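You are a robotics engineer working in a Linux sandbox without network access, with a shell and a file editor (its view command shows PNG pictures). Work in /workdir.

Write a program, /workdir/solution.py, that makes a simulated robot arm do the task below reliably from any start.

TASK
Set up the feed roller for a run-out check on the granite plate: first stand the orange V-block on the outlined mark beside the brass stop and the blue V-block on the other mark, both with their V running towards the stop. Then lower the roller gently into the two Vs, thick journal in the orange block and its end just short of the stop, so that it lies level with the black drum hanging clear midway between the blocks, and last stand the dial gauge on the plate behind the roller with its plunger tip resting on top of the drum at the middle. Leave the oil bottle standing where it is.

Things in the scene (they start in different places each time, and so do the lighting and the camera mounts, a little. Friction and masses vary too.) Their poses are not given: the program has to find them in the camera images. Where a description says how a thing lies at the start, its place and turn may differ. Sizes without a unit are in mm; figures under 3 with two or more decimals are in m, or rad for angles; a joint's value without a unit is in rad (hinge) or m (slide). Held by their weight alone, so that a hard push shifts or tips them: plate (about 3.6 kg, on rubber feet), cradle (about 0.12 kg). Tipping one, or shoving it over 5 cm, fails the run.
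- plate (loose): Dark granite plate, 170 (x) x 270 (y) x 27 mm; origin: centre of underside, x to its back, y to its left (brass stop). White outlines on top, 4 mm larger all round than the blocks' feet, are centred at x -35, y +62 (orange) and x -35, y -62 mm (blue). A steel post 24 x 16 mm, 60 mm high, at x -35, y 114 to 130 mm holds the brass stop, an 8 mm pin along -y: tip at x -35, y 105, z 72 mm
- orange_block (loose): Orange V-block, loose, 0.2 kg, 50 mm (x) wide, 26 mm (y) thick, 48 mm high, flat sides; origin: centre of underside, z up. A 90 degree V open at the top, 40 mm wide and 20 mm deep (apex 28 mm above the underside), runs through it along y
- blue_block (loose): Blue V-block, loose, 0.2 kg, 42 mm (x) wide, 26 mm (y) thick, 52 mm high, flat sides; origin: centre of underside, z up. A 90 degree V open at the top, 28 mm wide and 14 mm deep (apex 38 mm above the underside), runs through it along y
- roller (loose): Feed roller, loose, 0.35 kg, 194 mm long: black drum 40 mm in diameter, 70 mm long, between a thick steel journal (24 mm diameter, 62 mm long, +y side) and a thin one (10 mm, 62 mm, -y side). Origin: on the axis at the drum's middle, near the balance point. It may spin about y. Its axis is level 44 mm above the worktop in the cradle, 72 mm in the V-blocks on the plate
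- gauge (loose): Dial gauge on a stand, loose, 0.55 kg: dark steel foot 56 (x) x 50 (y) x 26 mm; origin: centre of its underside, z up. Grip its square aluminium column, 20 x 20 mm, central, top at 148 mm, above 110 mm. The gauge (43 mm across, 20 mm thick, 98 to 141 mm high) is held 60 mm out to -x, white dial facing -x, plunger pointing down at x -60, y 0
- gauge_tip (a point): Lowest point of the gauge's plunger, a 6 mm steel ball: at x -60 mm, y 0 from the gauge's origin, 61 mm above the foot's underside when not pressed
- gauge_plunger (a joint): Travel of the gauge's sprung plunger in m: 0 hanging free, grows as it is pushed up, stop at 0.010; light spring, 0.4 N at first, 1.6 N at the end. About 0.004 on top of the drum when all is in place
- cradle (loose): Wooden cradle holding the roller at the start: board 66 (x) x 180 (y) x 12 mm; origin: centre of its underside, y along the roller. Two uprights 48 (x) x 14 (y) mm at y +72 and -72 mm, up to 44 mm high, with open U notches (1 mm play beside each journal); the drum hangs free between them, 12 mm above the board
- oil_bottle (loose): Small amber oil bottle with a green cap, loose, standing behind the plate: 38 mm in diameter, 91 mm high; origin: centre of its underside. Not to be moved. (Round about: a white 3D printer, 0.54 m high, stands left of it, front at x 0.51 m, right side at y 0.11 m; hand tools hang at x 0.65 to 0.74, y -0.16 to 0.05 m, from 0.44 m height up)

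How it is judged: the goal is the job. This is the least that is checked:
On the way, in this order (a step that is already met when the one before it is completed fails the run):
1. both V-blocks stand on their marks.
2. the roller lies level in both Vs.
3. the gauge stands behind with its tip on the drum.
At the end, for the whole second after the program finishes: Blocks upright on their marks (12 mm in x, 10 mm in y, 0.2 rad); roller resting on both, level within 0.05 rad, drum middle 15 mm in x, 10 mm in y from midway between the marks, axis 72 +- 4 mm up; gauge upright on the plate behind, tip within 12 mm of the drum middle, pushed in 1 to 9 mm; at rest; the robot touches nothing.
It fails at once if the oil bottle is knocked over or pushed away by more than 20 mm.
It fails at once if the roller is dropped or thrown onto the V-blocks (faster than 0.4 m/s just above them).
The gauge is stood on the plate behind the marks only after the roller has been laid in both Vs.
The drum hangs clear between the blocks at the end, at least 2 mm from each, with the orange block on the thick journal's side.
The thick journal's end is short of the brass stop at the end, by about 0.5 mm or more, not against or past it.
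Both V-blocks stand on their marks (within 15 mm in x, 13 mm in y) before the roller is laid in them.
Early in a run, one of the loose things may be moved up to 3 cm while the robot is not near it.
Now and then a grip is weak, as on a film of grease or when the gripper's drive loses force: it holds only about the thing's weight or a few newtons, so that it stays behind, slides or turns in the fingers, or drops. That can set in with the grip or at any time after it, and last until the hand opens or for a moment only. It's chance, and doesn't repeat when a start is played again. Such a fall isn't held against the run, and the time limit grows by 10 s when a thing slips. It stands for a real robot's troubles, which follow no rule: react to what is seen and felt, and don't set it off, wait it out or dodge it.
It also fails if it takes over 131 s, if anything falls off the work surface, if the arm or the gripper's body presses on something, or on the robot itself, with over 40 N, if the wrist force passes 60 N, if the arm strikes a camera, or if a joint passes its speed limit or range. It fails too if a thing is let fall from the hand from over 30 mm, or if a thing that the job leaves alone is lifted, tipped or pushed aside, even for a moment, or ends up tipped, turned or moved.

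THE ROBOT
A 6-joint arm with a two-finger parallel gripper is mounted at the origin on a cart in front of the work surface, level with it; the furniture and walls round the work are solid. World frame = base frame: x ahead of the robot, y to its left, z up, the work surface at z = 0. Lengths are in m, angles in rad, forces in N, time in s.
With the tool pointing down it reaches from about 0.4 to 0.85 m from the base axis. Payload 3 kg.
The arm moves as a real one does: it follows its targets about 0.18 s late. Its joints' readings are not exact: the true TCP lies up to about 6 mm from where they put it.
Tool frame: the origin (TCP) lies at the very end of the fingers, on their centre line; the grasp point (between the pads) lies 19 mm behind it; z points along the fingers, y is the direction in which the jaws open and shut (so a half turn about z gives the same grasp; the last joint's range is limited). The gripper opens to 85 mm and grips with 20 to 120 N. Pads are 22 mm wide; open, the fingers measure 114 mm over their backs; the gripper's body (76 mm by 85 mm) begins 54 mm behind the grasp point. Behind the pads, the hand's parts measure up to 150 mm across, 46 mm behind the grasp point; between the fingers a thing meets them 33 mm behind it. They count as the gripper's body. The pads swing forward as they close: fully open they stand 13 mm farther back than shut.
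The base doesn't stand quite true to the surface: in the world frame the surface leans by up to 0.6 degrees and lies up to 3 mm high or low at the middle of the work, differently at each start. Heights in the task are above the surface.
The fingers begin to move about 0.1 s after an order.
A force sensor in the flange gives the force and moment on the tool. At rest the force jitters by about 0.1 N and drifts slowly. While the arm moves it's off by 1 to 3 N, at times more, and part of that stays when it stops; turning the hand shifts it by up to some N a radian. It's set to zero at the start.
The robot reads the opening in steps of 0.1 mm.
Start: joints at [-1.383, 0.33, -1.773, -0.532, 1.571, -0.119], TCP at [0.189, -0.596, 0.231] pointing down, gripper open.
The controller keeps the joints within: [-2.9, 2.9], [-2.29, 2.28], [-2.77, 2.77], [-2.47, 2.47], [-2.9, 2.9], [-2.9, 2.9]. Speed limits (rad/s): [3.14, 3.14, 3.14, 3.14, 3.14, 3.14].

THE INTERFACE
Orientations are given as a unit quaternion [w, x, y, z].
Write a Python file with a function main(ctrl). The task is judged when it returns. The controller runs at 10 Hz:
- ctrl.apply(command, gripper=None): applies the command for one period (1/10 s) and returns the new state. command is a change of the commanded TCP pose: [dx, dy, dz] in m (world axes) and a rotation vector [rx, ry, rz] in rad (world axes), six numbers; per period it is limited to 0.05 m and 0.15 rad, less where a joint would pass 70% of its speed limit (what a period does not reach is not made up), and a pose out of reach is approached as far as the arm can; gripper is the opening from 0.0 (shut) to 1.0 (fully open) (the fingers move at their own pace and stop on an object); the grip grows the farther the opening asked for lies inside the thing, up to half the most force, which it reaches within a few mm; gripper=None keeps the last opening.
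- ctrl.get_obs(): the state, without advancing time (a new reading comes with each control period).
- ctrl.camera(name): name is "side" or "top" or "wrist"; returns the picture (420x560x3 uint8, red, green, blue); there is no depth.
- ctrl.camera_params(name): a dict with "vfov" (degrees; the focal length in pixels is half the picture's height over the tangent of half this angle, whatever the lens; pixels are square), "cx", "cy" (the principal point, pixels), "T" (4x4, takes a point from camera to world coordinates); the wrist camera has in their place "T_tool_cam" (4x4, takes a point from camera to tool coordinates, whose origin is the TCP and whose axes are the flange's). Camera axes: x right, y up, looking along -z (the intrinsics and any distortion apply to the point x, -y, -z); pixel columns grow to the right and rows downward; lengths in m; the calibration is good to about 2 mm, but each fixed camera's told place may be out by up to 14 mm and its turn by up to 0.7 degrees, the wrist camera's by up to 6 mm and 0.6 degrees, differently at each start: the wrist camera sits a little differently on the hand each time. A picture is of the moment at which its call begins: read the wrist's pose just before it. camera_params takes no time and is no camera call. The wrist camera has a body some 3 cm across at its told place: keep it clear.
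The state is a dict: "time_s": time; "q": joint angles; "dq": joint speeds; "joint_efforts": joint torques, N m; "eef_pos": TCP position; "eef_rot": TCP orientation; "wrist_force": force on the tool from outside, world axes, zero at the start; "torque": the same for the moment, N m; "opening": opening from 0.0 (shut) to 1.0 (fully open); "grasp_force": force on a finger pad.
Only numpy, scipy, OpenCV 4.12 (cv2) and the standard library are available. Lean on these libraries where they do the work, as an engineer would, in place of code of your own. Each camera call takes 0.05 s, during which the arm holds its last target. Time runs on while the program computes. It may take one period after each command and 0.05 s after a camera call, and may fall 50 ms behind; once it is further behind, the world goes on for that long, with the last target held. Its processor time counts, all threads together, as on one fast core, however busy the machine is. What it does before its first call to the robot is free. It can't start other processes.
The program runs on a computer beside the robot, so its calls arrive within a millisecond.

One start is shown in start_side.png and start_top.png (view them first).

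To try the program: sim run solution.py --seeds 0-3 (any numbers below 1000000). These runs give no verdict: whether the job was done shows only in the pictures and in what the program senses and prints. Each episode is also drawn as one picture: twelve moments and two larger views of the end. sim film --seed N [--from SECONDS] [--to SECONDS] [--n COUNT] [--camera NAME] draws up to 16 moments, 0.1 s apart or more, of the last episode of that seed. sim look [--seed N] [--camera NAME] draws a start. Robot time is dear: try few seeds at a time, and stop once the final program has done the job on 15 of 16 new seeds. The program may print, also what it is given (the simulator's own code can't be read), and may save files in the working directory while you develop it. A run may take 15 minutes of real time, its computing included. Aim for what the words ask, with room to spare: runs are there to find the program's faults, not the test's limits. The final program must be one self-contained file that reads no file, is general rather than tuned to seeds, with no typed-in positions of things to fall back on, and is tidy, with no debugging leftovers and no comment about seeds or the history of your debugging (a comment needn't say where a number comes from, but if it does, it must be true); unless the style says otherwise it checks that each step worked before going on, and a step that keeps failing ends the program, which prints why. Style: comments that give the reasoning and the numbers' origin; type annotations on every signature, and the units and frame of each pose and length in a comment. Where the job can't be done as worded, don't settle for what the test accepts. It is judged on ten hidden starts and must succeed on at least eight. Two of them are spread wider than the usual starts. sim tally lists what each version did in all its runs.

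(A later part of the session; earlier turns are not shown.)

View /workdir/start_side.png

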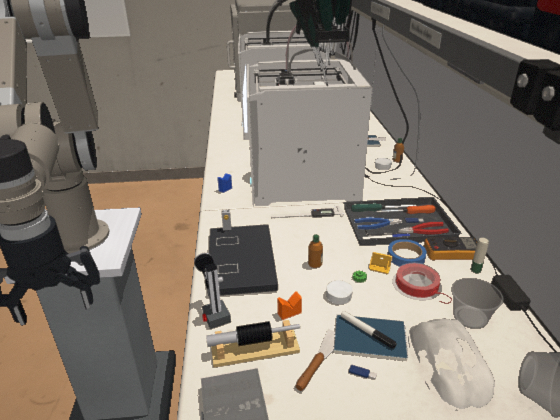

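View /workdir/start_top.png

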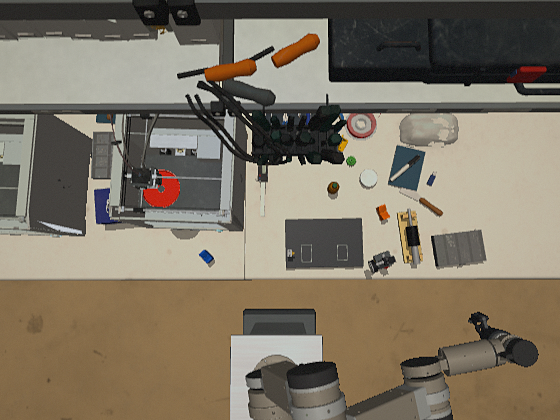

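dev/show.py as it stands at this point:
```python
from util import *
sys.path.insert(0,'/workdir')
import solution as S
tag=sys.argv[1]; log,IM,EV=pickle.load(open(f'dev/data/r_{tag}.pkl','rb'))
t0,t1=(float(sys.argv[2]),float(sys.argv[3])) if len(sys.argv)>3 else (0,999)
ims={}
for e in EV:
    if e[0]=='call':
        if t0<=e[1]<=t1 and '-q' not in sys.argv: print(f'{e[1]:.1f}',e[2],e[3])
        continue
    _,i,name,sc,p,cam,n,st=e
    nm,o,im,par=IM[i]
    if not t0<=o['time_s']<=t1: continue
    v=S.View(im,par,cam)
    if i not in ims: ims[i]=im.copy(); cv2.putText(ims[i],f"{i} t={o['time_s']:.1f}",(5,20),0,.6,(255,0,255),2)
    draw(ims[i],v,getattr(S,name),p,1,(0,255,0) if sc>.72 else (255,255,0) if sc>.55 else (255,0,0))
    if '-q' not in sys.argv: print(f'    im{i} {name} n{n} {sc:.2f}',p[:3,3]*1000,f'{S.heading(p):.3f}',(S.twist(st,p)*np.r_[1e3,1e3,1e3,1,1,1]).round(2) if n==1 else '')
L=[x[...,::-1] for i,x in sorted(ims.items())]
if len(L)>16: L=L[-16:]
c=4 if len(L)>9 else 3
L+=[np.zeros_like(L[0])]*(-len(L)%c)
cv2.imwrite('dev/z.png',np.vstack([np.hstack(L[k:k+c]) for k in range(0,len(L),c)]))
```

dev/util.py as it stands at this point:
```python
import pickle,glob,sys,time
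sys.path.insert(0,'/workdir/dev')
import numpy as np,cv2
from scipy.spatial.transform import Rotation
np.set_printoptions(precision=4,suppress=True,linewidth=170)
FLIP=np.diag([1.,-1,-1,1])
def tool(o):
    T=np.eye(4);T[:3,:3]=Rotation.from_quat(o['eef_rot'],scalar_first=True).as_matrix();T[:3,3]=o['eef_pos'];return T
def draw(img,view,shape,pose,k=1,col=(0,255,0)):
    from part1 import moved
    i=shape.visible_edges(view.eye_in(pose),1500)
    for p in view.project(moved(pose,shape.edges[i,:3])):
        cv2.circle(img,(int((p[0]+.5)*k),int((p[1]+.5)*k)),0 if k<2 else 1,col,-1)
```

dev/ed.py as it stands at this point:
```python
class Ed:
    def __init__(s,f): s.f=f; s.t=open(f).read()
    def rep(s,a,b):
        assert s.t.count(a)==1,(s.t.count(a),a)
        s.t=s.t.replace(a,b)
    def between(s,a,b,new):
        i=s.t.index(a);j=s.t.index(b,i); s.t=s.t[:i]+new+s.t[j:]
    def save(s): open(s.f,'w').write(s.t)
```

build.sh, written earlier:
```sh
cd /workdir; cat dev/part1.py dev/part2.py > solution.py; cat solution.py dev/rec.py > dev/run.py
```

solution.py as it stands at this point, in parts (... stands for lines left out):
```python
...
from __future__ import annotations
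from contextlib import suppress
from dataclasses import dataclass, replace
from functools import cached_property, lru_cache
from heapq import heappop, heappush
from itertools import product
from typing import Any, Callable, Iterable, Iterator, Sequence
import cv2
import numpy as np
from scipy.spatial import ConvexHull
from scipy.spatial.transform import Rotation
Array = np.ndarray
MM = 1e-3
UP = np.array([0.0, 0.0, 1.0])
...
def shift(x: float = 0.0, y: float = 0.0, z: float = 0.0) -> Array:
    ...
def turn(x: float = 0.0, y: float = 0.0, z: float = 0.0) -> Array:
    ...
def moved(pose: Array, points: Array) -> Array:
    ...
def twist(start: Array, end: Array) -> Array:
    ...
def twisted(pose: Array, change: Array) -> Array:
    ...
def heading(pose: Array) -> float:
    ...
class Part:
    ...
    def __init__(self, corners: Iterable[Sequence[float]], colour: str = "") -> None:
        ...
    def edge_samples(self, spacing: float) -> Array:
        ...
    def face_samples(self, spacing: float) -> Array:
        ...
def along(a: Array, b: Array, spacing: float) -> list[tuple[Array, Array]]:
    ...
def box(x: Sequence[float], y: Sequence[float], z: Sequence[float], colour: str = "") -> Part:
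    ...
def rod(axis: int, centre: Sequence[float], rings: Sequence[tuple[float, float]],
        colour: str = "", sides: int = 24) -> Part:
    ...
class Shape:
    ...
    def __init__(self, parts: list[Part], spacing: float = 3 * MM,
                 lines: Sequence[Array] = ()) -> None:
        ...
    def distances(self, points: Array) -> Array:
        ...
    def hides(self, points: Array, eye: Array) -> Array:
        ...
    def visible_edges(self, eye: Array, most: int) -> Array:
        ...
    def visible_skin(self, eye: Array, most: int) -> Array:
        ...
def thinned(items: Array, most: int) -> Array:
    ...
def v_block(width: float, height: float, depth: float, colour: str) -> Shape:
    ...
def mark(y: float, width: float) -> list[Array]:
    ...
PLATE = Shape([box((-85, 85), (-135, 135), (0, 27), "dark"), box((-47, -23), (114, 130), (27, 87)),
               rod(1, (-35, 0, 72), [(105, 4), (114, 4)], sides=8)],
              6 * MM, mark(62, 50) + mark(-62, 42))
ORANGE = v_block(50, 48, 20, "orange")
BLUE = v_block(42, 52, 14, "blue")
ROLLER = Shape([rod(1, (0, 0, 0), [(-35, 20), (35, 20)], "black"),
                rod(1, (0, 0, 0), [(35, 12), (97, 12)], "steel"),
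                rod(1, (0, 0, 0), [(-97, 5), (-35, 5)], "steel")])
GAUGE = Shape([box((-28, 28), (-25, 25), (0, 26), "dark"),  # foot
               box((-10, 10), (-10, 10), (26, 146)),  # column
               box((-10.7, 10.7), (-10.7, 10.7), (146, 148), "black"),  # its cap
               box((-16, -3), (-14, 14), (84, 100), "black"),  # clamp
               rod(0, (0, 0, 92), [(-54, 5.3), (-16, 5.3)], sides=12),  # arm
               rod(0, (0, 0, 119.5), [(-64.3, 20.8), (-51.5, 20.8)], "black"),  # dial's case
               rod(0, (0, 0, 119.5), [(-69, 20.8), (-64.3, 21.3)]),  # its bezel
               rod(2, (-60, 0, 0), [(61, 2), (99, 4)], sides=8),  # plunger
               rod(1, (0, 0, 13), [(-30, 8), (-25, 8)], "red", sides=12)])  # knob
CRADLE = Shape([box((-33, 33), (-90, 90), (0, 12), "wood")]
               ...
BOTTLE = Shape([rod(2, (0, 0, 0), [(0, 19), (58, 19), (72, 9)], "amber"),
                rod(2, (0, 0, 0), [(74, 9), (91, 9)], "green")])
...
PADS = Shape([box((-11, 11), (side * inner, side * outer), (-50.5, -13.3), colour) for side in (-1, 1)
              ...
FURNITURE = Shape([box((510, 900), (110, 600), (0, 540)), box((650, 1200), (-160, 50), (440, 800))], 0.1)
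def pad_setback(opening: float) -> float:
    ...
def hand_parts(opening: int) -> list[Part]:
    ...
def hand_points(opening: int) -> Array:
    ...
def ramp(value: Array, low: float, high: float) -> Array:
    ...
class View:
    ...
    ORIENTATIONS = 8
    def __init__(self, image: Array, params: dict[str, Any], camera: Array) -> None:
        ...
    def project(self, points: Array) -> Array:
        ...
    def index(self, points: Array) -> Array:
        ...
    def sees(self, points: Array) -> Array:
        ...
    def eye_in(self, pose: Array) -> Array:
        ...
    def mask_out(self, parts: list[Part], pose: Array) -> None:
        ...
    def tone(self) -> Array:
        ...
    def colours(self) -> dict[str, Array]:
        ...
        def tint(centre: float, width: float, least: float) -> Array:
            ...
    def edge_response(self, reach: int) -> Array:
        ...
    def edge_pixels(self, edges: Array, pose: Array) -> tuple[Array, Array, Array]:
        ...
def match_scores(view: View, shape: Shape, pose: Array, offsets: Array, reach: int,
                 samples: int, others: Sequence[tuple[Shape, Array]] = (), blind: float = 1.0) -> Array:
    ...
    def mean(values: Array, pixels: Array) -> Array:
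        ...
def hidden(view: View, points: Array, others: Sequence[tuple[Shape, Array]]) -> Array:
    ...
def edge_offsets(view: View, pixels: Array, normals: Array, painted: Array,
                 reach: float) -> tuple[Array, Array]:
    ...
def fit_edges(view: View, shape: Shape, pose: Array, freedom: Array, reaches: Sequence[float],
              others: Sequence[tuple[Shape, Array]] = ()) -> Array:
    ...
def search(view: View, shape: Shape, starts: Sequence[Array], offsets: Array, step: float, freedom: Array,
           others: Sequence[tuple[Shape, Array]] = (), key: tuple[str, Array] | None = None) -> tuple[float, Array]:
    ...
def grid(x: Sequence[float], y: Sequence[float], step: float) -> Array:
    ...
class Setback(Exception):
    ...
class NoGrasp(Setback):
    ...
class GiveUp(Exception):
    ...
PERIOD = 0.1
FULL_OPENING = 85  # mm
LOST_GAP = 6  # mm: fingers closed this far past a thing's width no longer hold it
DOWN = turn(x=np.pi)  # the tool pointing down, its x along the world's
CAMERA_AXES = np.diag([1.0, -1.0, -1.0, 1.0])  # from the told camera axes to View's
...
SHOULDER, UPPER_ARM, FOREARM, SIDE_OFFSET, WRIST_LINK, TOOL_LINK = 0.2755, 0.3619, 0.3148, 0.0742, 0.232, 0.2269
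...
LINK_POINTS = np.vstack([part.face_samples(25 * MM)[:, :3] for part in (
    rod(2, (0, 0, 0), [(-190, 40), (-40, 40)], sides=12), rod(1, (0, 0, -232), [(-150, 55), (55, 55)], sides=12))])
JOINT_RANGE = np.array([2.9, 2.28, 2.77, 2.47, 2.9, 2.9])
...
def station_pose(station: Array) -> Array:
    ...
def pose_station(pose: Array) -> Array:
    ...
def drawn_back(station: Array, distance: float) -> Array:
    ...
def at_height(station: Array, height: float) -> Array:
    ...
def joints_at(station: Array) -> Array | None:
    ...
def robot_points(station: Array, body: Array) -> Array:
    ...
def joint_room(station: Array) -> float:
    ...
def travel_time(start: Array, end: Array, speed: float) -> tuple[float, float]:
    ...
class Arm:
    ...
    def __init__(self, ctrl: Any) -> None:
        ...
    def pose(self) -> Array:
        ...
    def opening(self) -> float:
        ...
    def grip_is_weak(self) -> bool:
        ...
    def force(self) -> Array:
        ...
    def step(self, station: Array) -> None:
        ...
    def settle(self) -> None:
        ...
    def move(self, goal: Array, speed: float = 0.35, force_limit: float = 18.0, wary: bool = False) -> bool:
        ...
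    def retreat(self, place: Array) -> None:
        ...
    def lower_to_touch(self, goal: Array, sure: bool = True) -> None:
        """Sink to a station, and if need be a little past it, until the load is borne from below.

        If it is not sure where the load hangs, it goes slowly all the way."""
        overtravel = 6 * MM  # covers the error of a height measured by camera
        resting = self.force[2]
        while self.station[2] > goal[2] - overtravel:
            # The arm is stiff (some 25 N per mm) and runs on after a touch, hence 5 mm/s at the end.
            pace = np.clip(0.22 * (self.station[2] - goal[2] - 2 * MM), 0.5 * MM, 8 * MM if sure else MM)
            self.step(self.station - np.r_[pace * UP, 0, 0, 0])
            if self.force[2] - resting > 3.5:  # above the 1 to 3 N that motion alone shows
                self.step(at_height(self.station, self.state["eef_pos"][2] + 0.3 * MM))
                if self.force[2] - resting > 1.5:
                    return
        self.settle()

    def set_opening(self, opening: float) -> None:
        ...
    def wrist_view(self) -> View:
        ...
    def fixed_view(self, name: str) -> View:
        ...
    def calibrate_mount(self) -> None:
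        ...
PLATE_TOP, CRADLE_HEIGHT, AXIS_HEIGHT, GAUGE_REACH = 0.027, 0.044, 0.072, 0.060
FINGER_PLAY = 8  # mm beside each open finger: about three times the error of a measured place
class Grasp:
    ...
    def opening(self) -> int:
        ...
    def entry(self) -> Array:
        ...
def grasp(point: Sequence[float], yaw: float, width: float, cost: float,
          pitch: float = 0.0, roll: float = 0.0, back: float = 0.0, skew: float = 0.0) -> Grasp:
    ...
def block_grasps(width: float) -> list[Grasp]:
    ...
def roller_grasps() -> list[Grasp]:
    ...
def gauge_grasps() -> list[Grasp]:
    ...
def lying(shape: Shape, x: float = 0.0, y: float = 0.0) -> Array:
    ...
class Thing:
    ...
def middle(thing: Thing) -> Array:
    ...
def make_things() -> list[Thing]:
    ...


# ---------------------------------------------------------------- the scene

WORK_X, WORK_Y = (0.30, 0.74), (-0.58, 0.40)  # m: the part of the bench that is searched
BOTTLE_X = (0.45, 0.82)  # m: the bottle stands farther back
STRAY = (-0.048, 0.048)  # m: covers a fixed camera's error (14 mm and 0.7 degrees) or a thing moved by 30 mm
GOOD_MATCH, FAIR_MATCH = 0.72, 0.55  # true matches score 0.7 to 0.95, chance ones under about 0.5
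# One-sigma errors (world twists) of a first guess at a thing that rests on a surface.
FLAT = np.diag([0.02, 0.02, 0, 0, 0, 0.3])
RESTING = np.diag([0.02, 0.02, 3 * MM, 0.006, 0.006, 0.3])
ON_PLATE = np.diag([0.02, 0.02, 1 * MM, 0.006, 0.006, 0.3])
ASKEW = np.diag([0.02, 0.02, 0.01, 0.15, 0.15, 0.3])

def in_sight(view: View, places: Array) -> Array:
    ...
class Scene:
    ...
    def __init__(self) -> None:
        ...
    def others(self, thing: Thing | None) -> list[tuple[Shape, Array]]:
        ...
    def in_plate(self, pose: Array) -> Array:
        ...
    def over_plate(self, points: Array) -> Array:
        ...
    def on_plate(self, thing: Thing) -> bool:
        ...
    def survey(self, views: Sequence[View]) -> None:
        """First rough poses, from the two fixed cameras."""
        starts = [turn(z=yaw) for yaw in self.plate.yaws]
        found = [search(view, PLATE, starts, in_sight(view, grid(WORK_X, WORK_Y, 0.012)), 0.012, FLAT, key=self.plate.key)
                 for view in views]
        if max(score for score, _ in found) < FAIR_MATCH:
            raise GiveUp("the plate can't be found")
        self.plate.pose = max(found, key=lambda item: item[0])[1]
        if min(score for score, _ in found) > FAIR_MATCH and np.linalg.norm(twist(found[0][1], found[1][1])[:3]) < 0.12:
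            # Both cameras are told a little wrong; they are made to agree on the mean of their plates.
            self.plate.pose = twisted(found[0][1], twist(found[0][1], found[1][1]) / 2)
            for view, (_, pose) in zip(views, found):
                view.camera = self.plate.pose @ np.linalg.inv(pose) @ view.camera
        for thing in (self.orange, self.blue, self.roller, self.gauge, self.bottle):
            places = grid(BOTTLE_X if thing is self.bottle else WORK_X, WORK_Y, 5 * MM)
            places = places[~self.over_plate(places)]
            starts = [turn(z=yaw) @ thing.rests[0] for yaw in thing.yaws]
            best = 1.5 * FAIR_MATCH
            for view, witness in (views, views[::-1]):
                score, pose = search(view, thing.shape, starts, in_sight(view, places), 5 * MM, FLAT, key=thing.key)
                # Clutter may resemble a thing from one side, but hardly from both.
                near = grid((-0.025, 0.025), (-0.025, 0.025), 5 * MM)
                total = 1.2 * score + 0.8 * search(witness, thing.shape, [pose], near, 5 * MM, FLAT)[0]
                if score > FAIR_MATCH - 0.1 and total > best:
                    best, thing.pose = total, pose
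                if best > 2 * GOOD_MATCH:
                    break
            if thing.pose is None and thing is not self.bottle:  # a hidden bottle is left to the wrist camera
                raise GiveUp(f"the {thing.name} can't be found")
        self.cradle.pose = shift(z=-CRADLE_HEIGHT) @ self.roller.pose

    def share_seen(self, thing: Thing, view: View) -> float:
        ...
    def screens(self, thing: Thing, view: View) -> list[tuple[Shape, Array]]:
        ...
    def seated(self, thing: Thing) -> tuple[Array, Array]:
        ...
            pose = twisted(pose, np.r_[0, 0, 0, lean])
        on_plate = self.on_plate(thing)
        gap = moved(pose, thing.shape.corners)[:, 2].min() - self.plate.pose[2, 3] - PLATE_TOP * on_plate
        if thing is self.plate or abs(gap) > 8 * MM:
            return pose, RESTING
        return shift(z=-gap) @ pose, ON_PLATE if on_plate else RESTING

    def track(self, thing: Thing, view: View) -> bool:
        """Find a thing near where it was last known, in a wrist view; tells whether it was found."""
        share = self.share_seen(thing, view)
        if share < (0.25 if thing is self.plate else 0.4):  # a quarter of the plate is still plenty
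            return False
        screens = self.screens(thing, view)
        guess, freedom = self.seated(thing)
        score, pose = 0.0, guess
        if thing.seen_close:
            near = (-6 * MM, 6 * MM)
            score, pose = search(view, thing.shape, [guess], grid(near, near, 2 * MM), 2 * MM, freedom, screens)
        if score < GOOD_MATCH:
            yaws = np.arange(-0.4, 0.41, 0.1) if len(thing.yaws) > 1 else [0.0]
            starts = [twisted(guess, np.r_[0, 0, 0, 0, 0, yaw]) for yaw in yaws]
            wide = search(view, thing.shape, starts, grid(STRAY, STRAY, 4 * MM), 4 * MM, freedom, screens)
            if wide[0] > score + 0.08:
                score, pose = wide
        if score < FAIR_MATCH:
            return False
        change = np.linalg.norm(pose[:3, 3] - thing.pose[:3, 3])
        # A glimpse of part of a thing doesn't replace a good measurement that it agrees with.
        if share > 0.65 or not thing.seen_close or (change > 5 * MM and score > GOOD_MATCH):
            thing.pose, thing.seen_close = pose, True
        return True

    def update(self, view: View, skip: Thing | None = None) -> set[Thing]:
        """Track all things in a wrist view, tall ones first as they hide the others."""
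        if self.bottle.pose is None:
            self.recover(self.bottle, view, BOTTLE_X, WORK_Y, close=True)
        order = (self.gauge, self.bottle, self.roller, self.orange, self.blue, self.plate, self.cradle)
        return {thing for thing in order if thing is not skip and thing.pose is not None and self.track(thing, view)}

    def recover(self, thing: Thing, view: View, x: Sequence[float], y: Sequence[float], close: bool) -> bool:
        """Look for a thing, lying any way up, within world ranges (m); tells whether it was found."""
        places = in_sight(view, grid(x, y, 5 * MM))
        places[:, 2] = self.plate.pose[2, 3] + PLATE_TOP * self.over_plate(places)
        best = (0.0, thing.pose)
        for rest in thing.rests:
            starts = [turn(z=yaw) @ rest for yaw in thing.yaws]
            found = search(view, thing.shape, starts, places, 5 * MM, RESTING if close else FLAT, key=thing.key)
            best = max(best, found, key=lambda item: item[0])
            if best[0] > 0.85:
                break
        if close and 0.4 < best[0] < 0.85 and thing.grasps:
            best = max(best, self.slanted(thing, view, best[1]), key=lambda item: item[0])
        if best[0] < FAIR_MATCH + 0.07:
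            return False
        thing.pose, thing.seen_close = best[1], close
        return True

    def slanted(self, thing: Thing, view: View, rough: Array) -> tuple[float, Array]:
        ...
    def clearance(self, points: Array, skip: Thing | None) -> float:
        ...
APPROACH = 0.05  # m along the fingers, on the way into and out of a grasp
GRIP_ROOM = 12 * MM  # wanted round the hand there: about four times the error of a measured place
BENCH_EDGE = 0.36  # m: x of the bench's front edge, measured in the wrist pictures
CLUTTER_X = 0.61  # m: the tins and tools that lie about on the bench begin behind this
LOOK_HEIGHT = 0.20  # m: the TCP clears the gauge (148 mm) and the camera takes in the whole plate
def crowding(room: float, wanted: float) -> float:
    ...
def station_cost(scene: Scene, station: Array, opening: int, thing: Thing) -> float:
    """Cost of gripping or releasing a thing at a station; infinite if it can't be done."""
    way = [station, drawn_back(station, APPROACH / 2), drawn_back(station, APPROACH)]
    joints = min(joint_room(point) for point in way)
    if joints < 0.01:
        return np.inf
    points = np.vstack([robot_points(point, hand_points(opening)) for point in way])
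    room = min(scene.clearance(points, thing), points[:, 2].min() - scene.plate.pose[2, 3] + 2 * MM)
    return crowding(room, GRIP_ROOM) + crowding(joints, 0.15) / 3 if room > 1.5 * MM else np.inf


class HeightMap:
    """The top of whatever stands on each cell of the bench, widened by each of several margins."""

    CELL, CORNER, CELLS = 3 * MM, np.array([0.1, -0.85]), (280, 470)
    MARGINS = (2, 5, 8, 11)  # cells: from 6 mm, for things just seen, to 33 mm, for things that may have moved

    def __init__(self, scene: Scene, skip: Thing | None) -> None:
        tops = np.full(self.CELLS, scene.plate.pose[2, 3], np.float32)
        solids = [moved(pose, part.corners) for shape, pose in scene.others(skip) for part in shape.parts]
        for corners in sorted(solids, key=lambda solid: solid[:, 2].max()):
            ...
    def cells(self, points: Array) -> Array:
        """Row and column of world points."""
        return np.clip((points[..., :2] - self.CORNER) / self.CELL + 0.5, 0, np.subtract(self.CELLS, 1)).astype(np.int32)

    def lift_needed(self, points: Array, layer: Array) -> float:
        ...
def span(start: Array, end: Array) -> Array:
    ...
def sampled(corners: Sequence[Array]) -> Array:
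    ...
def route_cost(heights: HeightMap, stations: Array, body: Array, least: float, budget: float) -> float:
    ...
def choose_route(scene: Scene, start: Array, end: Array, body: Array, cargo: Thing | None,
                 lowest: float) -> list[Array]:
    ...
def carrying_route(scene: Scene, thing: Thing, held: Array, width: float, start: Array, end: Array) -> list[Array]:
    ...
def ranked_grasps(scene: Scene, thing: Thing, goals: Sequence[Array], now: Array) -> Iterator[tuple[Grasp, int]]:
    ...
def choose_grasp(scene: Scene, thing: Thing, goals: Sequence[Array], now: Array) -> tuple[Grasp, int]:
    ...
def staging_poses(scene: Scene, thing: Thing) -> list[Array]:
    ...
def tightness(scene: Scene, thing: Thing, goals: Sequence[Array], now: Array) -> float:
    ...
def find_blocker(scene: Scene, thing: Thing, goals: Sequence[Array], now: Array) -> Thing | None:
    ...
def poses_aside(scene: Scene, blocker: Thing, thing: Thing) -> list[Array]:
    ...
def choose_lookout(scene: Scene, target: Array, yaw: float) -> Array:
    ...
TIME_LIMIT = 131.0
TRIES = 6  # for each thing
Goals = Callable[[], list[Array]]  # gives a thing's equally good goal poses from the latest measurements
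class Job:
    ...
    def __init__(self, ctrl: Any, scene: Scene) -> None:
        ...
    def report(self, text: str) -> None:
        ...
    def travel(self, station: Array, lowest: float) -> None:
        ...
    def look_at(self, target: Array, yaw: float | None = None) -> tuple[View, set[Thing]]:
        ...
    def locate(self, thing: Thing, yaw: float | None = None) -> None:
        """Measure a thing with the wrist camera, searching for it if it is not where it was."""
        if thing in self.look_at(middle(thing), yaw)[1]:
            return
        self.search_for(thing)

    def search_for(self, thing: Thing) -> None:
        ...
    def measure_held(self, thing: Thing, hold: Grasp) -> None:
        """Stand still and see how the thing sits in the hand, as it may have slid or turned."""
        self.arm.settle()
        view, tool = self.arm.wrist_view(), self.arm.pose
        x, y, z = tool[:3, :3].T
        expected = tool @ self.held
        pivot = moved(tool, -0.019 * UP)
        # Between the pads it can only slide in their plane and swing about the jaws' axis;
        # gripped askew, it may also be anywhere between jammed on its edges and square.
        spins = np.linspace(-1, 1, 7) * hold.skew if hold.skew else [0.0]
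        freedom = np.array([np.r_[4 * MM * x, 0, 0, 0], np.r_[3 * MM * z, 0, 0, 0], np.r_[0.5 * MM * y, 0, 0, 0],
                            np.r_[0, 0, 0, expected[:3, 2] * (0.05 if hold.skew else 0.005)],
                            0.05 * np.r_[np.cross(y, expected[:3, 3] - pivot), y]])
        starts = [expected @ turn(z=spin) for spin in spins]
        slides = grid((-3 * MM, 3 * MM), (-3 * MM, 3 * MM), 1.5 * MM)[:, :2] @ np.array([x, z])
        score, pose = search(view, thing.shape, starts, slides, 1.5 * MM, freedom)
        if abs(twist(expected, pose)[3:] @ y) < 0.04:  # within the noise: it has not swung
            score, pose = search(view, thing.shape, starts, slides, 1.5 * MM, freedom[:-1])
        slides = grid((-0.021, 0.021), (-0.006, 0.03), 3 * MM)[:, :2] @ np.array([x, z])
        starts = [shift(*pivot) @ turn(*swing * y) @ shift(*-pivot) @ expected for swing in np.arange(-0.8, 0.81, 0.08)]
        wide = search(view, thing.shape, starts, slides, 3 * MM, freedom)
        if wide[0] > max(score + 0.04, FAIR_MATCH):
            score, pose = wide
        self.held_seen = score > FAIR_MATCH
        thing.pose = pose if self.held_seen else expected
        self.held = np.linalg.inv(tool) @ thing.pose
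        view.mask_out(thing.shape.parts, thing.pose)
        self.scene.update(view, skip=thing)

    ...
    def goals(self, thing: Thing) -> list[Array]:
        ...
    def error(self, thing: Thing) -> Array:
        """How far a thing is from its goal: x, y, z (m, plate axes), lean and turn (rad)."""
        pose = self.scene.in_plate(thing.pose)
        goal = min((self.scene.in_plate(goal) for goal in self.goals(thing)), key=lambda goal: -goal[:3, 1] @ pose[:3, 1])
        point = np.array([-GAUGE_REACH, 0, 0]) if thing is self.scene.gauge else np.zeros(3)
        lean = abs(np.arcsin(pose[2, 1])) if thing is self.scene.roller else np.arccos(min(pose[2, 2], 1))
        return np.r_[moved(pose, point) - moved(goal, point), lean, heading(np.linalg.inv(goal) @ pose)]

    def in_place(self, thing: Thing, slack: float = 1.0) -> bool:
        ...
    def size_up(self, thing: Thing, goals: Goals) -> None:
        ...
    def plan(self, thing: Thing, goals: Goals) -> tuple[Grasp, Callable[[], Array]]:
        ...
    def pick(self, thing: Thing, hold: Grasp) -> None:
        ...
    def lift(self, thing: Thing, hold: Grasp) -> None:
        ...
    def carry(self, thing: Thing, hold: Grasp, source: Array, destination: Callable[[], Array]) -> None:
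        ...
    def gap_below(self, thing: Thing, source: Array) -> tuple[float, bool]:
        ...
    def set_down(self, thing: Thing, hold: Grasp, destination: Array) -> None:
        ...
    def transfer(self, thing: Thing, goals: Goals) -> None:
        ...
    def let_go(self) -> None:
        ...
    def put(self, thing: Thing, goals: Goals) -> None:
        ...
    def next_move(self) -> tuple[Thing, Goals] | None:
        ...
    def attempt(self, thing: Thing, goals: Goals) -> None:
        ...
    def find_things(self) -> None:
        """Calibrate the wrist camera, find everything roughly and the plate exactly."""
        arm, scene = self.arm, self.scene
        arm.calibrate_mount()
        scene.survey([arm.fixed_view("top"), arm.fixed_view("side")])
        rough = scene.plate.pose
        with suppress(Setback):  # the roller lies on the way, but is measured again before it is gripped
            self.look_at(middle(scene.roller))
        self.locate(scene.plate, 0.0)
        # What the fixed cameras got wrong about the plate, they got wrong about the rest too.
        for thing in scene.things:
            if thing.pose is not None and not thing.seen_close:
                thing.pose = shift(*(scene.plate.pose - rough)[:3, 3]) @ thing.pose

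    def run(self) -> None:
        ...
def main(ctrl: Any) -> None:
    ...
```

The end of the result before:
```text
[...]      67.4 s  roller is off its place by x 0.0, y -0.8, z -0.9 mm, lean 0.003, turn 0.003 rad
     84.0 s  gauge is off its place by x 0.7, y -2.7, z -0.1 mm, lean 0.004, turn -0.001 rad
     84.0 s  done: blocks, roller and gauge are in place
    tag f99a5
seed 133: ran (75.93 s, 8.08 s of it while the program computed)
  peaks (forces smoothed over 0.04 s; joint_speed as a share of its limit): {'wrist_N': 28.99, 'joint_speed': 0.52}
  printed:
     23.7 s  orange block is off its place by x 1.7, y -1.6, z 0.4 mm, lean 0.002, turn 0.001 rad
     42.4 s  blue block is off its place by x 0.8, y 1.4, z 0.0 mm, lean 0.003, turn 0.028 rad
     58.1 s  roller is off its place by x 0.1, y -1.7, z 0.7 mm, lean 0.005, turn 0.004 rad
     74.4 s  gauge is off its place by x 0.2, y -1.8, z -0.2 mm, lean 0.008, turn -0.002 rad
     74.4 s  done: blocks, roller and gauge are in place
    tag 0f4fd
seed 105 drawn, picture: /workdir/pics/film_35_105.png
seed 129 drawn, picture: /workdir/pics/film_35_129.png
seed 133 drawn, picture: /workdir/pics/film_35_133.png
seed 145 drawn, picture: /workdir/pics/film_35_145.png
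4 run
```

```bash
cd /workdir; python3 dev/scan.py 4d6e2 09ee0 f99a5 0f4fd; python3 dev/show.py f99a5 15 41 | grep -E "ORANGE|PLATE|\]$" ; python3 - <<'E'
import sys;sys.path.insert(0,'dev')
from util import *
import os
for f in sorted(glob.glob('dev/data/r_*'),key=os.path.getmtime)[-8:]:
    log,IM,EV=pickle.load(open(f,'rb'))
    T=np.array([l[2]['time_s'] for l in log]);F=np.array([l[2]['wrist_force'] for l in log]);P=np.array([l[2]['eef_pos'] for l in log]);C=np.array([.18873,-.5956,.2307])+np.cumsum([l[0][:3] for l in log],0)
    out=[]
    for e in EV:
        if e[0]=='call' and e[2]=='let_go':
            i=np.searchsorted(T,e[1]); out.append(f'{e[1]:.0f}s F{np.linalg.norm(F[i-3:i+2]-F[i-8],axis=1).max():.0f} {((P[i]-C[i])*1e3).round(1)[:2]}')
    print(f[11:16],*out)
E
```

View /workdir/pics/film_35_145.png

```text
4d6e2 pads 0.74 F@56.5=8(measure_held,g61) F@72.2=8(pick,g60)
09ee0 pads 0.79 F@46.0=8(measure_held,g60) F@58.6=9(pick,g61) low:PLATE@8=0.65
f99a5 pads 0.73 F@44.6=8(pick,g61) F@45.0=11(pick,g62) F@58.1=8(pick,g60)
0f4fd pads 0.79 F@13.9=8(pick,g62) F@48.1=8(pick,g61) F@64.3=8(measure_held,g61) low:CRADLE@8=0.60 low:CRADLE@74=0.59
18.0 measure_held ['orange block']
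    im7 ORANGE n1 0.85 [484.7849 -55.6579  77.2039] -3.016 [-0.02 -0.3   0.07 -0.02 -0.   -0.  ]
    im7 ORANGE n1 0.86 [484.7212 -55.735   76.8905] -3.016 [-0.08 -0.38 -0.24  0.    0.   -0.  ]
    im7 ORANGE n21 0.83 [487.6932 -76.7704  59.1019] -3.022 
    im7 PLATE n1 0.87 [ 529.7895 -113.6598    2.6284] 0.129 [ 2.13 -1.82 -0.32 -0.   -0.01  0.  ]
18.9 lower_to_touch ['']
21.9 let_go []
22.7 look_at ['']
    im8 ORANGE n1 0.94 [485.3637 -52.8767  29.7888] -3.011 [ 0.31  1.92 -0.16 -0.   -0.    0.  ]
    im8 PLATE n1 0.94 [ 529.0647 -113.3346    3.8784] 0.128 [ 1.4  -1.49  0.93 -0.    0.    0.  ]
25.2 look_at ['']
    im9 GAUGE n1 0.78 [ 408.3954 -312.1606    2.1243] -2.947 [ 0.35  0.61 -1.75 -0.   -0.    0.01]
    im9 ROLLER n1 0.93 [ 499.7065 -453.2711   45.8233] 1.375 [-0.31 -2.53  0.64  0.    0.   -0.01]
    im9 BLUE n1 0.95 [ 562.3305 -364.7149    2.7774] 0.676 [-1.18 -3.52 -1.1  -0.   -0.   -0.02]
    im9 PLATE n1 0.74 [ 524.927  -112.2609    0.4052] 0.138 [-4.14  1.07 -3.47  0.   -0.    0.01]
    im9 CRADLE n1 0.79 [ 500.3088 -453.24      1.8215] 1.375 [-0.34 -2.33  1.42  0.   -0.   -0.01]
27.2 plan ['blue block']
27.2 pick ['blue block']
31.3 measure_held ['blue block']
    im10 BLUE n1 0.85 [ 563.8687 -365.5169   13.1516] 0.675 [ 0.49  0.33 -2.92  0.01 -0.01 -0.  ]
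    im10 BLUE n1 0.87 [ 563.8249 -365.5664   14.0526] 0.675 [ 0.45  0.28 -2.02  0.   -0.   -0.  ]
33.9 measure_held ['blue block']
    im11 BLUE n1 0.86 [ 498.5647 -178.8695   41.2941] 0.138 [-0.21 -0.05 -1.92  0.   -0.02 -0.  ]
    im11 BLUE n1 0.87 [ 498.423  -178.8965   42.2925] 0.138 [-0.36 -0.07 -0.92  0.    0.   -0.  ]
    im11 PLATE n1 0.85 [ 527.2801 -111.6106    2.7957] 0.126 [ 2.35  0.65  2.39  0.   -0.   -0.01]
34.8 lower_to_touch ['']
36.7 let_go []
37.5 look_at ['']
    im12 GAUGE n1 0.78 [ 408.4378 -312.2193    0.112 ] -2.953 [ 0.4   0.55 -0.29  0.   -0.   -0.  ]
    im12 ORANGE n1 0.93 [483.3934 -50.5411  27.3356] -3.017 [-1.97  2.34 -0.07  0.   -0.   -0.01]
    im12 BLUE n1 0.96 [ 499.0649 -179.0712   27.5342] 0.157 [ 0.26 -0.52  0.13 -0.   -0.    0.02]
    im12 PLATE n1 0.93 [ 527.587  -112.2039    2.1494] 0.127 [ 2.66  0.06  1.74 -0.   -0.   -0.01]
39.2 look_at ['']
61eeb 19s F12 [-0.3  0.2] 34s F13 [ 0.1 -0.3] 44s F4 [-9.3 -3. ] 57s F6 [ 0.3 -0.6] 68s F25 [ 3.5 -1.7] 78s F6 [ 0.3 -0.5]
c8a79 20s F17 [ 0.5 -0.4] 31s F3 [-0.2 -0.1] 42s F7 [-0.8  0.3] 56s F12 [ 0.1 -0.1] 65s F6 [  4.5 -35.7] 79s F4 [ 0.3 -0.3] 90s F5 [-2.1 35.3]
e92e2 18s F12 [ 0.3 -0.3] 34s F15 [ 0.1 -0.3] 49s F6 [ 0.1 -0.2] 65s F7 [ 0.2 -0.3]
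7442f 18s F15 [-0.1 -0. ] 27s F1 [-0.3  0.1] 40s F17 [ 0.1 -0.3] 54s F5 [ 0.1 -0.2] 60s F3 [-0.4 -0.6] 74s F9 [ 0.5 -0.1] 93s F10 [ 0.5 -0.4]
0f4fd 21s F31 [ 0.2 -0.3] 40s F15 [ 0.1 -0.3] 56s F9 [ 0.3 -0. ] 72s F9 [ 0.4 -0.4]
09ee0 20s F17 [ 0.1 -0.6] 35s F15 [-0.3 -0.2] 50s F9 [ 0.7 -0.1] 66s F8 [ 0.5 -0.4] 82s F9 [ 0.4 -0.4]
f99a5 22s F13 [ 0.3 -0.3] 37s F13 [0.1 0.1] 50s F17 [ 0.7 -0.5] 65s F5 [ 0.  -0.2] 82s F8 [ 0.3 -0.3]
4d6e2 18s F17 [ 0.2 -0. ] 35s F13 [ 0.1 -0.5] 49s F6 [ 0.3 -0.6] 65s F8 [ 0.1 -0.3] 80s F15 [ 0.5 -0.3]
```

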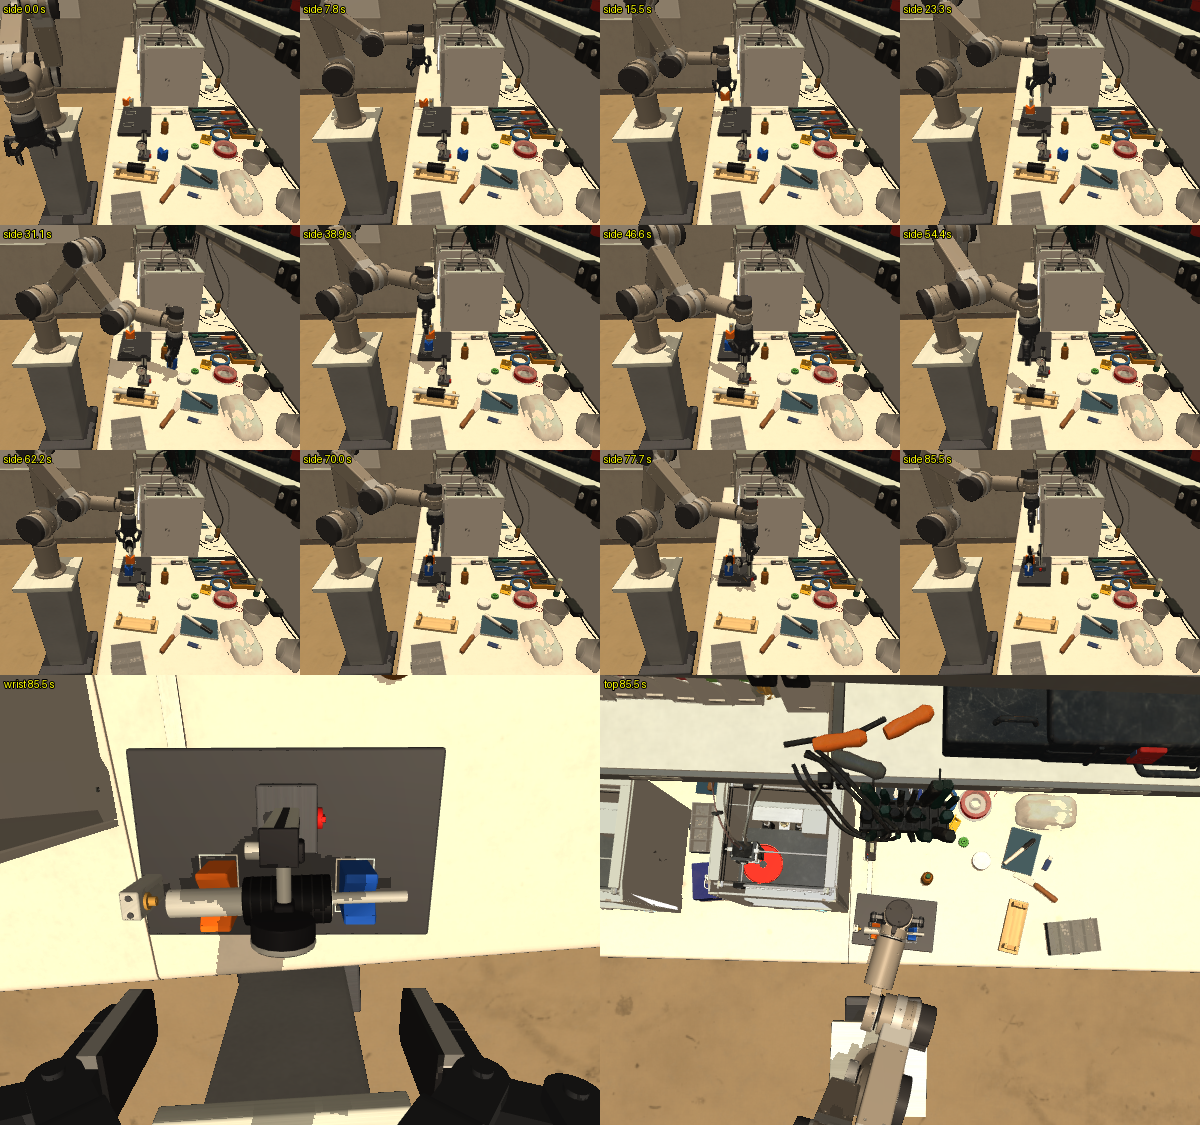

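```bash
cd /workdir; python3 - <<'E'
import sys;sys.path.insert(0,'dev')
from ed import Ed
e=Ed('dev/part2.py')
e.rep('''    def track(self, thing: Thing, view: View) -> bool:
        """Find a thing near where it was last known, in a wrist view; tells whether it was found."""''','''    def track(self, thing: Thing, view: View, trusted: bool = True) -> bool:
        """Find a thing near where it was last known, in a wrist view; tells whether it was found.

        A glimpse, or a view that is not trusted, doesn't replace a measurement that it agrees with."""''')
e.between('        change = np.linalg.norm(pose[:3, 3] - thing.pose','    def recover','''        has_moved = np.linalg.norm(pose[:3, 3] - thing.pose[:3, 3]) > 5 * MM and score > GOOD_MATCH
        if has_moved or not thing.seen_close or (trusted and (share > 0.65 or score > CLEAR_MATCH)):
            thing.pose, thing.seen_close = pose, True
        return True

    def update(self, view: View, skip: Thing | None = None) -> set[Thing]:
        """Track all things in a wrist view; returns those found."""
        if self.bottle.pose is None:
            self.recover(self.bottle, view, BOTTLE_X, WORK_Y, close=True)
        # Tall ones come first, as they hide the others.
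        order = [thing for thing in (self.gauge, self.bottle, self.roller, self.orange, self.blue, self.cradle)
                 if thing is not skip and thing.pose is not None]
        riders, before = [thing for thing in order if self.on_plate(thing)], self.plate.pose
        found = {self.plate} if skip is not self.plate and self.track(self.plate, view) else set()
        # Each view has its own bias of a few mm, so what stands on the plate is kept relative to it.
        for thing in riders:
            thing.pose = self.plate.pose @ np.linalg.inv(before) @ thing.pose
        with_plate = self.plate.pose is not before
        return found | {thing for thing in order if self.track(thing, view, with_plate or thing not in riders)}

''')
e.rep('''GOOD_MATCH, FAIR_MATCH = 0.72, 0.55  # true matches score 0.7 to 0.95, chance ones under about 0.5''','''# In plain view a true match scores 0.75 to 0.95; glare and cover lower that; chance ones seldom pass 0.55.
CLEAR_MATCH, GOOD_MATCH, FAIR_MATCH = 0.85, 0.72, 0.55''')
e.rep('if best[0] > 0.85:','if best[0] > CLEAR_MATCH:');e.rep('0.4 < best[0] < 0.85','0.4 < best[0] < CLEAR_MATCH')
e.rep('goal[2] - 2 * MM), 0.5','goal[2] - 3 * MM), 0.5')
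# the plate must keep a pose while it is searched for
e.rep('''        if thing in self.look_at(middle(thing), yaw)[1]:
            return
        self.search_for(thing)
''','''        if thing not in self.look_at(middle(thing), yaw)[1]:
            self.search_for(thing)
''')
e.rep('''        self.locate(scene.plate, 0.0)
''','''        if not any(scene.plate in self.look_at(middle(scene.plate), yaw)[1] for yaw in (0.0, -np.pi / 2)):
            raise GiveUp("the wrist camera can't find the plate")
''')
e.rep('if skip is not self.plate and self.track(self.plate, view)','if self.track(self.plate, view)')
# long lines
e.rep('''        found = [search(view, PLATE, starts, in_sight(view, grid(WORK_X, WORK_Y, 0.012)), 0.012, FLAT, key=self.plate.key)
                 for view in views]
        if max(score for score, _ in found) < FAIR_MATCH:
            raise GiveUp("the plate can't be found")
        self.plate.pose = max(found, key=lambda item: item[0])[1]
        if min(score for score, _ in found) > FAIR_MATCH and np.linalg.norm(twist(found[0][1], found[1][1])[:3]) < 0.12:
            # Both cameras are told a little wrong; they are made to agree on the mean of their plates.
            self.plate.pose = twisted(found[0][1], twist(found[0][1], found[1][1]) / 2)
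            for view, (_, pose) in zip(views, found):
                view.camera = self.plate.pose @ np.linalg.inv(pose) @ view.camera
''','''        places = grid(WORK_X, WORK_Y, 0.012)
        scores, poses = zip(*(search(view, PLATE, starts, in_sight(view, places), 0.012, FLAT, key=self.plate.key)
                              for view in views))
        if max(scores) < FAIR_MATCH:
            raise GiveUp("the plate can't be found")
        self.plate.pose = poses[np.argmax(scores)]
        if min(scores) > FAIR_MATCH and np.linalg.norm(twist(*poses)[:3]) < 0.12:
            # Both cameras are told a little wrong; they are made to agree on the mean of their plates.
            self.plate.pose = twisted(poses[0], twist(*poses) / 2)
            for view, pose in zip(views, poses):
                view.camera = self.plate.pose @ np.linalg.inv(pose) @ view.camera
''')
e.rep('''        return np.clip((points[..., :2] - self.CORNER) / self.CELL + 0.5, 0, np.subtract(self.CELLS, 1)).astype(np.int32)''','''        cells = (points[..., :2] - self.CORNER) / self.CELL + 0.5
        return np.clip(cells, 0, np.subtract(self.CELLS, 1)).astype(np.int32)''')
e.rep('''    CELL, CORNER, CELLS = 3 * MM, np.array([0.1, -0.85]), (280, 470)
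''','''    CELL, CORNER, CELLS = 3 * MM, np.array([0.1, -0.85]), (280, 470)  # m; world x, y of the first cell; counts
''')
e.rep('''        starts = [shift(*pivot) @ turn(*swing * y) @ shift(*-pivot) @ expected for swing in np.arange(-0.8, 0.81, 0.08)]''','''        starts = [shift(*pivot) @ turn(*swing * y) @ shift(*-pivot) @ expected for swing in np.linspace(-0.8, 0.8, 21)]''')
e.rep('''        goal = min((self.scene.in_plate(goal) for goal in self.goals(thing)), key=lambda goal: -goal[:3, 1] @ pose[:3, 1])''','''        goal = max(map(self.scene.in_plate, self.goals(thing)), key=lambda goal: goal[:3, 1] @ pose[:3, 1])''')
e.rep('moved(tool, -0.019 * UP)','moved(tool, -0.019 * UP)  # the grasp point')
e.rep('''    """The cost''','''    """The cost''') if 0 else None
e.rep('''    reach''','''    reach''') if 0 else None
e.save()
E
sh dev/build.sh; awk 'length>120{print FILENAME":"FNR": "length}' solution.py; wc -l solution.py; sed -n '/^def choose_route/,/^class Job/p' solution.py; sim run dev/run.py --seeds 200-203 | grep -v drawn
```

```text
solution.py:796: 124
solution.py:1075: 122
1551 solution.py
def choose_route(scene: Scene, start: Array, end: Array, body: Array, cargo: Thing | None,
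                 lowest: float) -> list[Array]:
    """Stations that lead up from start and across to above end, at or above the height `lowest` (m).

    `body` holds the points (m, tool frame) that must stay clear. Low routes are preferred,
    above all with a cargo, so that a thing that slips has only a short way to fall."""
    heights = HeightMap(scene, cargo)
    # 8 mm from the furniture is the least allowed, unless the ends themselves are closer.
    least = min(8 * MM, *(FURNITURE.distances(robot_points(side, body)).min() - MM for side in (start, end)))
    first, last = at_height(start, 0), at_height(end, 0)
    across = np.r_[np.cross(UP, (last - first)[:3]), 0, 0, 0]
    across /= max(np.linalg.norm(across), 1e-6)
    plans = [[first, last]]
    for share, detour, turned in product((0.05, 0.3, 0.5, 0.75), (0, 0.04, -0.04, 0.08, -0.08, 0.14, -0.14), (0, 0.5, 1)):
        via = first + (last - first) * np.repeat([share, turned], 3) + detour * across
        if via[0] > BENCH_EDGE + 0.015:
            plans.append([first, via, last])
    # Where the printer leaves no room to turn on the way, the hand draws back and turns on the spot.
    for y in (first[1], last[1], 0.0, -0.15):
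        plans.append([first, *(np.r_[BENCH_EDGE + 0.035, y, side[2:]] for side in (first, last)), last])
    timed = []
    for plan in plans:
        cost = sum(sum(travel_time(a, b, 0.3)) for a, b in zip(plan, plan[1:]))
        if cargo and len(plan) > 2:  # what slips near the edge may fall off the bench
            cost += crowding(plan[1][0] - BENCH_EDGE, 0.08) / 4
        timed.append((cost, plan))
    best, choice = np.inf, None
    for cost, plan in sorted(timed, key=lambda option: option[0]):
        if cost >= best:
            break
        stations = sampled(plan)
        points = np.array([moved(station_pose(station), body) for station in stations])
        from_ends = np.minimum(span(first, stations), span(stations, last))
        layer = np.minimum(from_ends / 0.04, len(heights.MARGINS) - 1).astype(int)
        level = max(lowest, heights.lift_needed(points, layer) + (0.015 if cargo else 0.025))
        cost += (level - lowest) * (50 if cargo else 8)
        if cost >= best:
            continue
        # The empty hand may slope down to that level or up from it; a cargo is carried level.
        sides = (level, level) if cargo else (max(level, start[2]), max(level, end[2]))
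        corners = [at_height(corner, height) for corner, height in zip(plan, np.linspace(*sides, len(plan)))]
        cost += route_cost(heights, sampled(corners), body, least, best - cost)
        if cost < best:
            best, choice = cost, corners
    if choice is None:
        raise Setback("no route has room")
    return choice


def carrying_route(scene: Scene, thing: Thing, held: Array, width: float, start: Array, end: Array) -> list[Array]:
    """Route between stations for a thing of a width (mm) whose pose in the tool frame is `held`."""
    cargo = moved(held, np.vstack([thinned(thing.shape.corners, 100), thinned(thing.shape.edges, 150)[:, :3]]))
    body = np.vstack([hand_points(round(width)), cargo])
    return choose_route(scene, start, end, body, thing, max(start[2], end[2] + 0.015))


def ranked_grasps(scene: Scene, thing: Thing, goals: Sequence[Array], now: Array) -> Iterator[tuple[Grasp, int]]:
    """Possible grasps, each with the index of a goal pose; most room and least turning first."""
    queue = []
    for hold, (index, goal) in product(thing.grasps, enumerate(goals)):
        pick, place = thing.pose @ hold.entry, goal @ hold.tool
        if max(pick[2, 2], place[2, 2]) < -0.5:  # the hand leans by 60 degrees at the most
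            pick, place = pose_station(pick), pose_station(place)
            turning = (abs(pick[5] - now[5]) + abs(place[5] - pick[5])) / 1.35
            heappush(queue, (hold.cost + 0.6 * turning, len(queue), hold, index, [place, pick]))
    while queue:  # the slow clearance checks are made only for whichever grasp leads
        cost, number, hold, index, unchecked = heappop(queue)
        if unchecked:
            cost += station_cost(scene, unchecked.pop(), hold.opening, thing)
            if cost < np.inf:
                heappush(queue, (cost, number, hold, index, unchecked))
        elif thing.shape.distances(moved(hold.entry, hand_points(hold.opening))).min() > 2 * MM:
            yield hold, index


def choose_grasp(scene: Scene, thing: Thing, goals: Sequence[Array], now: Array) -> tuple[Grasp, int]:
    """The best grasp, and the index of its goal pose, with which the thing can also be carried there."""
    tried = set()
    for hold, index in ranked_grasps(scene, thing, goals, now):
        attitude = (index, *hold.entry[:3, :3].round(2).ravel())
        if attitude in tried:  # a grasp that differs only in depth would fare no better
            continue
        with suppress(Setback):
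            carrying_route(scene, thing, np.linalg.inv(hold.tool), hold.width,
                           pose_station(thing.pose @ hold.entry), pose_station(goals[index] @ hold.tool))
            return hold, index
        tried.add(attitude)
        if len(tried) == 8:  # each costs up to half a second
            break
    raise NoGrasp("no grasp has room")


def staging_poses(scene: Scene, thing: Thing) -> list[Array]:
    """Poses on a free patch of bench nearby, where a thing can be put down to be gripped afresh."""
    places = grid((BENCH_EDGE + 0.05, CLUTTER_X - 0.05), (-0.48, 0.32), 0.02) + scene.plate.pose[2, 3] * UP
    places = places[np.argsort(np.linalg.norm(places - middle(thing), axis=1))]
    # A block on its head needs two quarter turns; anything else can be stood up at once.
    rests = thing.rests[1:5] if thing.pose[2, 2] < -0.5 else thing.rests[:1]
    ring = np.array([(np.cos(angle), np.sin(angle), 0) for angle in np.arange(16) * np.pi / 8])
    patch = np.vstack([radius * ring + 0.01 * UP for radius in (0, 0.025, 0.05)])
    roomy = [place for place in places if scene.clearance(place + patch, thing) > 0.02
             and FURNITURE.distances(place + patch).min() > 0.04]
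    spots = roomy[:1] + [place for place in roomy if np.linalg.norm(place - roomy[0]) > 0.15][:1]
    poses = [shift(*spot) @ turn(z=heading(thing.pose) + quarter * np.pi / 2) @ rest
             for spot, quarter, rest in product(spots, range(4), rests)]
    return [pose for pose in poses if scene.clearance(moved(pose, thing.shape.corners), thing) > 0.015]


def tightness(scene: Scene, thing: Thing, goals: Sequence[Array], now: Array) -> float:
    """Cost of the squeeze in gripping a thing with its best grasp; infinite if it has none."""
    best = next(ranked_grasps(scene, thing, goals, now), None)
    return station_cost(scene, pose_station(thing.pose @ best[0].entry), best[0].opening, thing) if best else np.inf


def find_blocker(scene: Scene, thing: Thing, goals: Sequence[Array], now: Array) -> Thing | None:
    """A neighbour on the bench that alone leaves the hand too little room to grip a thing."""
    tight = crowding(6 * MM, GRIP_ROOM)
    neighbours = [other for other in (scene.gauge, scene.orange, scene.blue)
                  if other is not thing and not scene.on_plate(other)
                  and np.linalg.norm((middle(other) - middle(thing))[:2]) < 0.2]
    if neighbours and tightness(scene, thing, goals, now) > tight:
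        for other in neighbours:
            pose, other.pose = other.pose, None
            freed = tightness(scene, thing, goals, now) <= tight
            other.pose = pose
            if freed:
                return other
    return None


def poses_aside(scene: Scene, blocker: Thing, thing: Thing) -> list[Array]:
    """Poses for a blocker, turned or shifted as little as will do, that leave the hand room at a thing."""
    changes = [np.r_[offset, 0, 0, yaw] for offset in grid((-0.09, 0.09), (-0.09, 0.09), 0.03)
               for yaw in np.arange(-3, 5) * np.pi / 4]
    outline, poses = thinned(blocker.shape.edges, 150)[:, :3], []
    for change in sorted(changes, key=lambda change: span(np.zeros(6), change)):
        pose = twisted(blocker.pose, change)
        points = moved(pose, outline)
        tall = points[points[:, 2] > 0.04]
        if (BENCH_EDGE + 0.04 < pose[0, 3] < CLUTTER_X - 0.03 and scene.clearance(points, blocker) > 0.012
                and np.linalg.norm((tall - middle(thing))[:, :2], axis=1).min() > 0.10):  # the hand takes 75 mm
            poses.append(pose)
        if len(poses) == 4:
            break
    return poses or staging_poses(scene, blocker)


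def choose_lookout(scene: Scene, target: Array, yaw: float) -> Array:
    """A station from which the wrist camera sees a world point (m) well, near a given turn."""
    height = max(LOOK_HEIGHT, target[2] + 0.155)
    options = []
    for extra, ahead, aside in product(np.arange(-4, 5) * np.pi / 6, (0.02, 0.06, 0.11), (0, 0.06, -0.06)):
        place = target - moved(turn(z=yaw + extra), np.array([ahead, aside, 0]))
        options.append((abs(extra) + 12 * (ahead + abs(aside)), np.r_[place[:2], height, 0, 0, yaw + extra]))
    for _, station in sorted(options, key=lambda option: option[0]):
        points = robot_points(station, hand_points(FULL_OPENING))
        if joint_room(station) > 0.12 and scene.clearance(points, None) > 0.025:
            return station
    raise Setback("no place to look from")


# ---------------------------------------------------------------- the job

TIME_LIMIT = 131.0
TRIES = 6  # for each thing
Goals = Callable[[], list[Array]]  # gives a thing's equally good goal poses from the latest measurements


class Job:
seed 200: ran (67.48 s, 4.72 s of it while the program computed)
  peaks (forces smoothed over 0.04 s; joint_speed as a share of its limit): {'wrist_N': 10.24, 'joint_speed': 0.54}
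  printed:
     19.2 s  orange block is off its place by x -0.6, y 2.6, z 0.4 mm, lean 0.007, turn 0.003 rad
     36.5 s  blue block is off its place by x -1.1, y 1.4, z 0.1 mm, lean 0.002, turn -0.026 rad
     51.5 s  roller is off its place by x -0.6, y -1.1, z -1.3 mm, lean 0.003, turn -0.010 rad
     66.0 s  gauge is off its place by x -2.8, y -0.4, z -0.3 mm, lean 0.001, turn 0.003 rad
     66.0 s  done: blocks, roller and gauge are in place
    tag 87df3
seed 201: ran (71.59 s, 5.34 s of it while the program computed)
  peaks (forces smoothed over 0.04 s; joint_speed as a share of its limit): {'wrist_N': 9.98, 'joint_speed': 0.49}
  printed:
     26.0 s  orange block is off its place by x -0.2, y 0.9, z -0.1 mm, lean 0.001, turn 0.007 rad
     40.0 s  blue block is off its place by x 1.2, y 1.8, z 0.5 mm, lean 0.001, turn -0.036 rad
     54.5 s  roller is off its place by x -0.1, y -0.4, z 0.1 mm, lean 0.001, turn 0.000 rad
     70.2 s  gauge is off its place by x -0.6, y -1.2, z 0.1 mm, lean 0.002, turn -0.006 rad
     70.2 s  done: blocks, roller and gauge are in place
    tag ca0ce
seed 202: ran (114.57 s, 8.72 s of it while the program computed)
  peaks (forces smoothed over 0.04 s; joint_speed as a share of its limit): {'wrist_N': 12.89, 'joint_speed': 0.51}
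  printed:
     19.4 s  orange block is off its place by x -3.0, y -2.7, z -0.1 mm, lean 0.006, turn 0.006 rad
     29.2 s  blue block: the grip is weak
     32.6 s  blue block is off its place by x 15.6, y 387.7, z -26.7 mm, lean 0.005, turn 0.210 rad
     41.1 s  blue block: the grip is weak
     44.5 s  blue block is off its place by x 18.0, y 388.1, z -26.6 mm, lean 0.004, turn 0.214 rad
     52.8 s  blue block: the grip is weak
     56.1 s  blue block is off its place by x 20.4, y 388.1, z -26.4 mm, lean 0.004, turn 0.226 rad
     64.9 s  blue block: the grip is weak
     68.3 s  blue block is off its place by x 22.6, y 389.0, z -26.0 mm, lean 0.003, turn 0.243 rad
     85.4 s  blue block is off its place by x 1.8, y -1.3, z -0.3 mm, lean 0.004, turn 0.007 rad
     98.9 s  roller is off its place by x -0.1, y -0.4, z 0.6 mm, lean 0.003, turn -0.000 rad
    113.1 s  gauge is off its place by x -0.1, y -1.1, z -0.1 mm, lean 0.002, turn 0.005 rad
    113.1 s  done: blocks, roller and gauge are in place
    tag e13e3
seed 203: ran (78.5 s, 5.65 s of it while the program computed)
  peaks (forces smoothed over 0.04 s; joint_speed as a share of its limit): {'wrist_N': 14.24, 'joint_speed': 0.49}
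  printed:
     14.2 s  orange block: the grip is weak
     16.7 s  orange block is off its place by x -37.8, y -273.8, z -26.7 mm, lean 0.001, turn 0.841 rad
     29.2 s  orange block is off its place by x -1.3, y -1.4, z 0.3 mm, lean 0.004, turn 0.008 rad
     46.3 s  blue block is off its place by x 1.6, y -1.6, z -0.5 mm, lean 0.003, turn -0.018 rad
     62.5 s  roller is off its place by x 0.0, y -1.4, z 0.4 mm, lean 0.004, turn 0.000 rad
     77.0 s  gauge is off its place by x 0.4, y -0.3, z -0.2 mm, lean 0.004, turn -0.004 rad
     77.0 s  done: blocks, roller and gauge are in place
    tag f21a9
4 run
```

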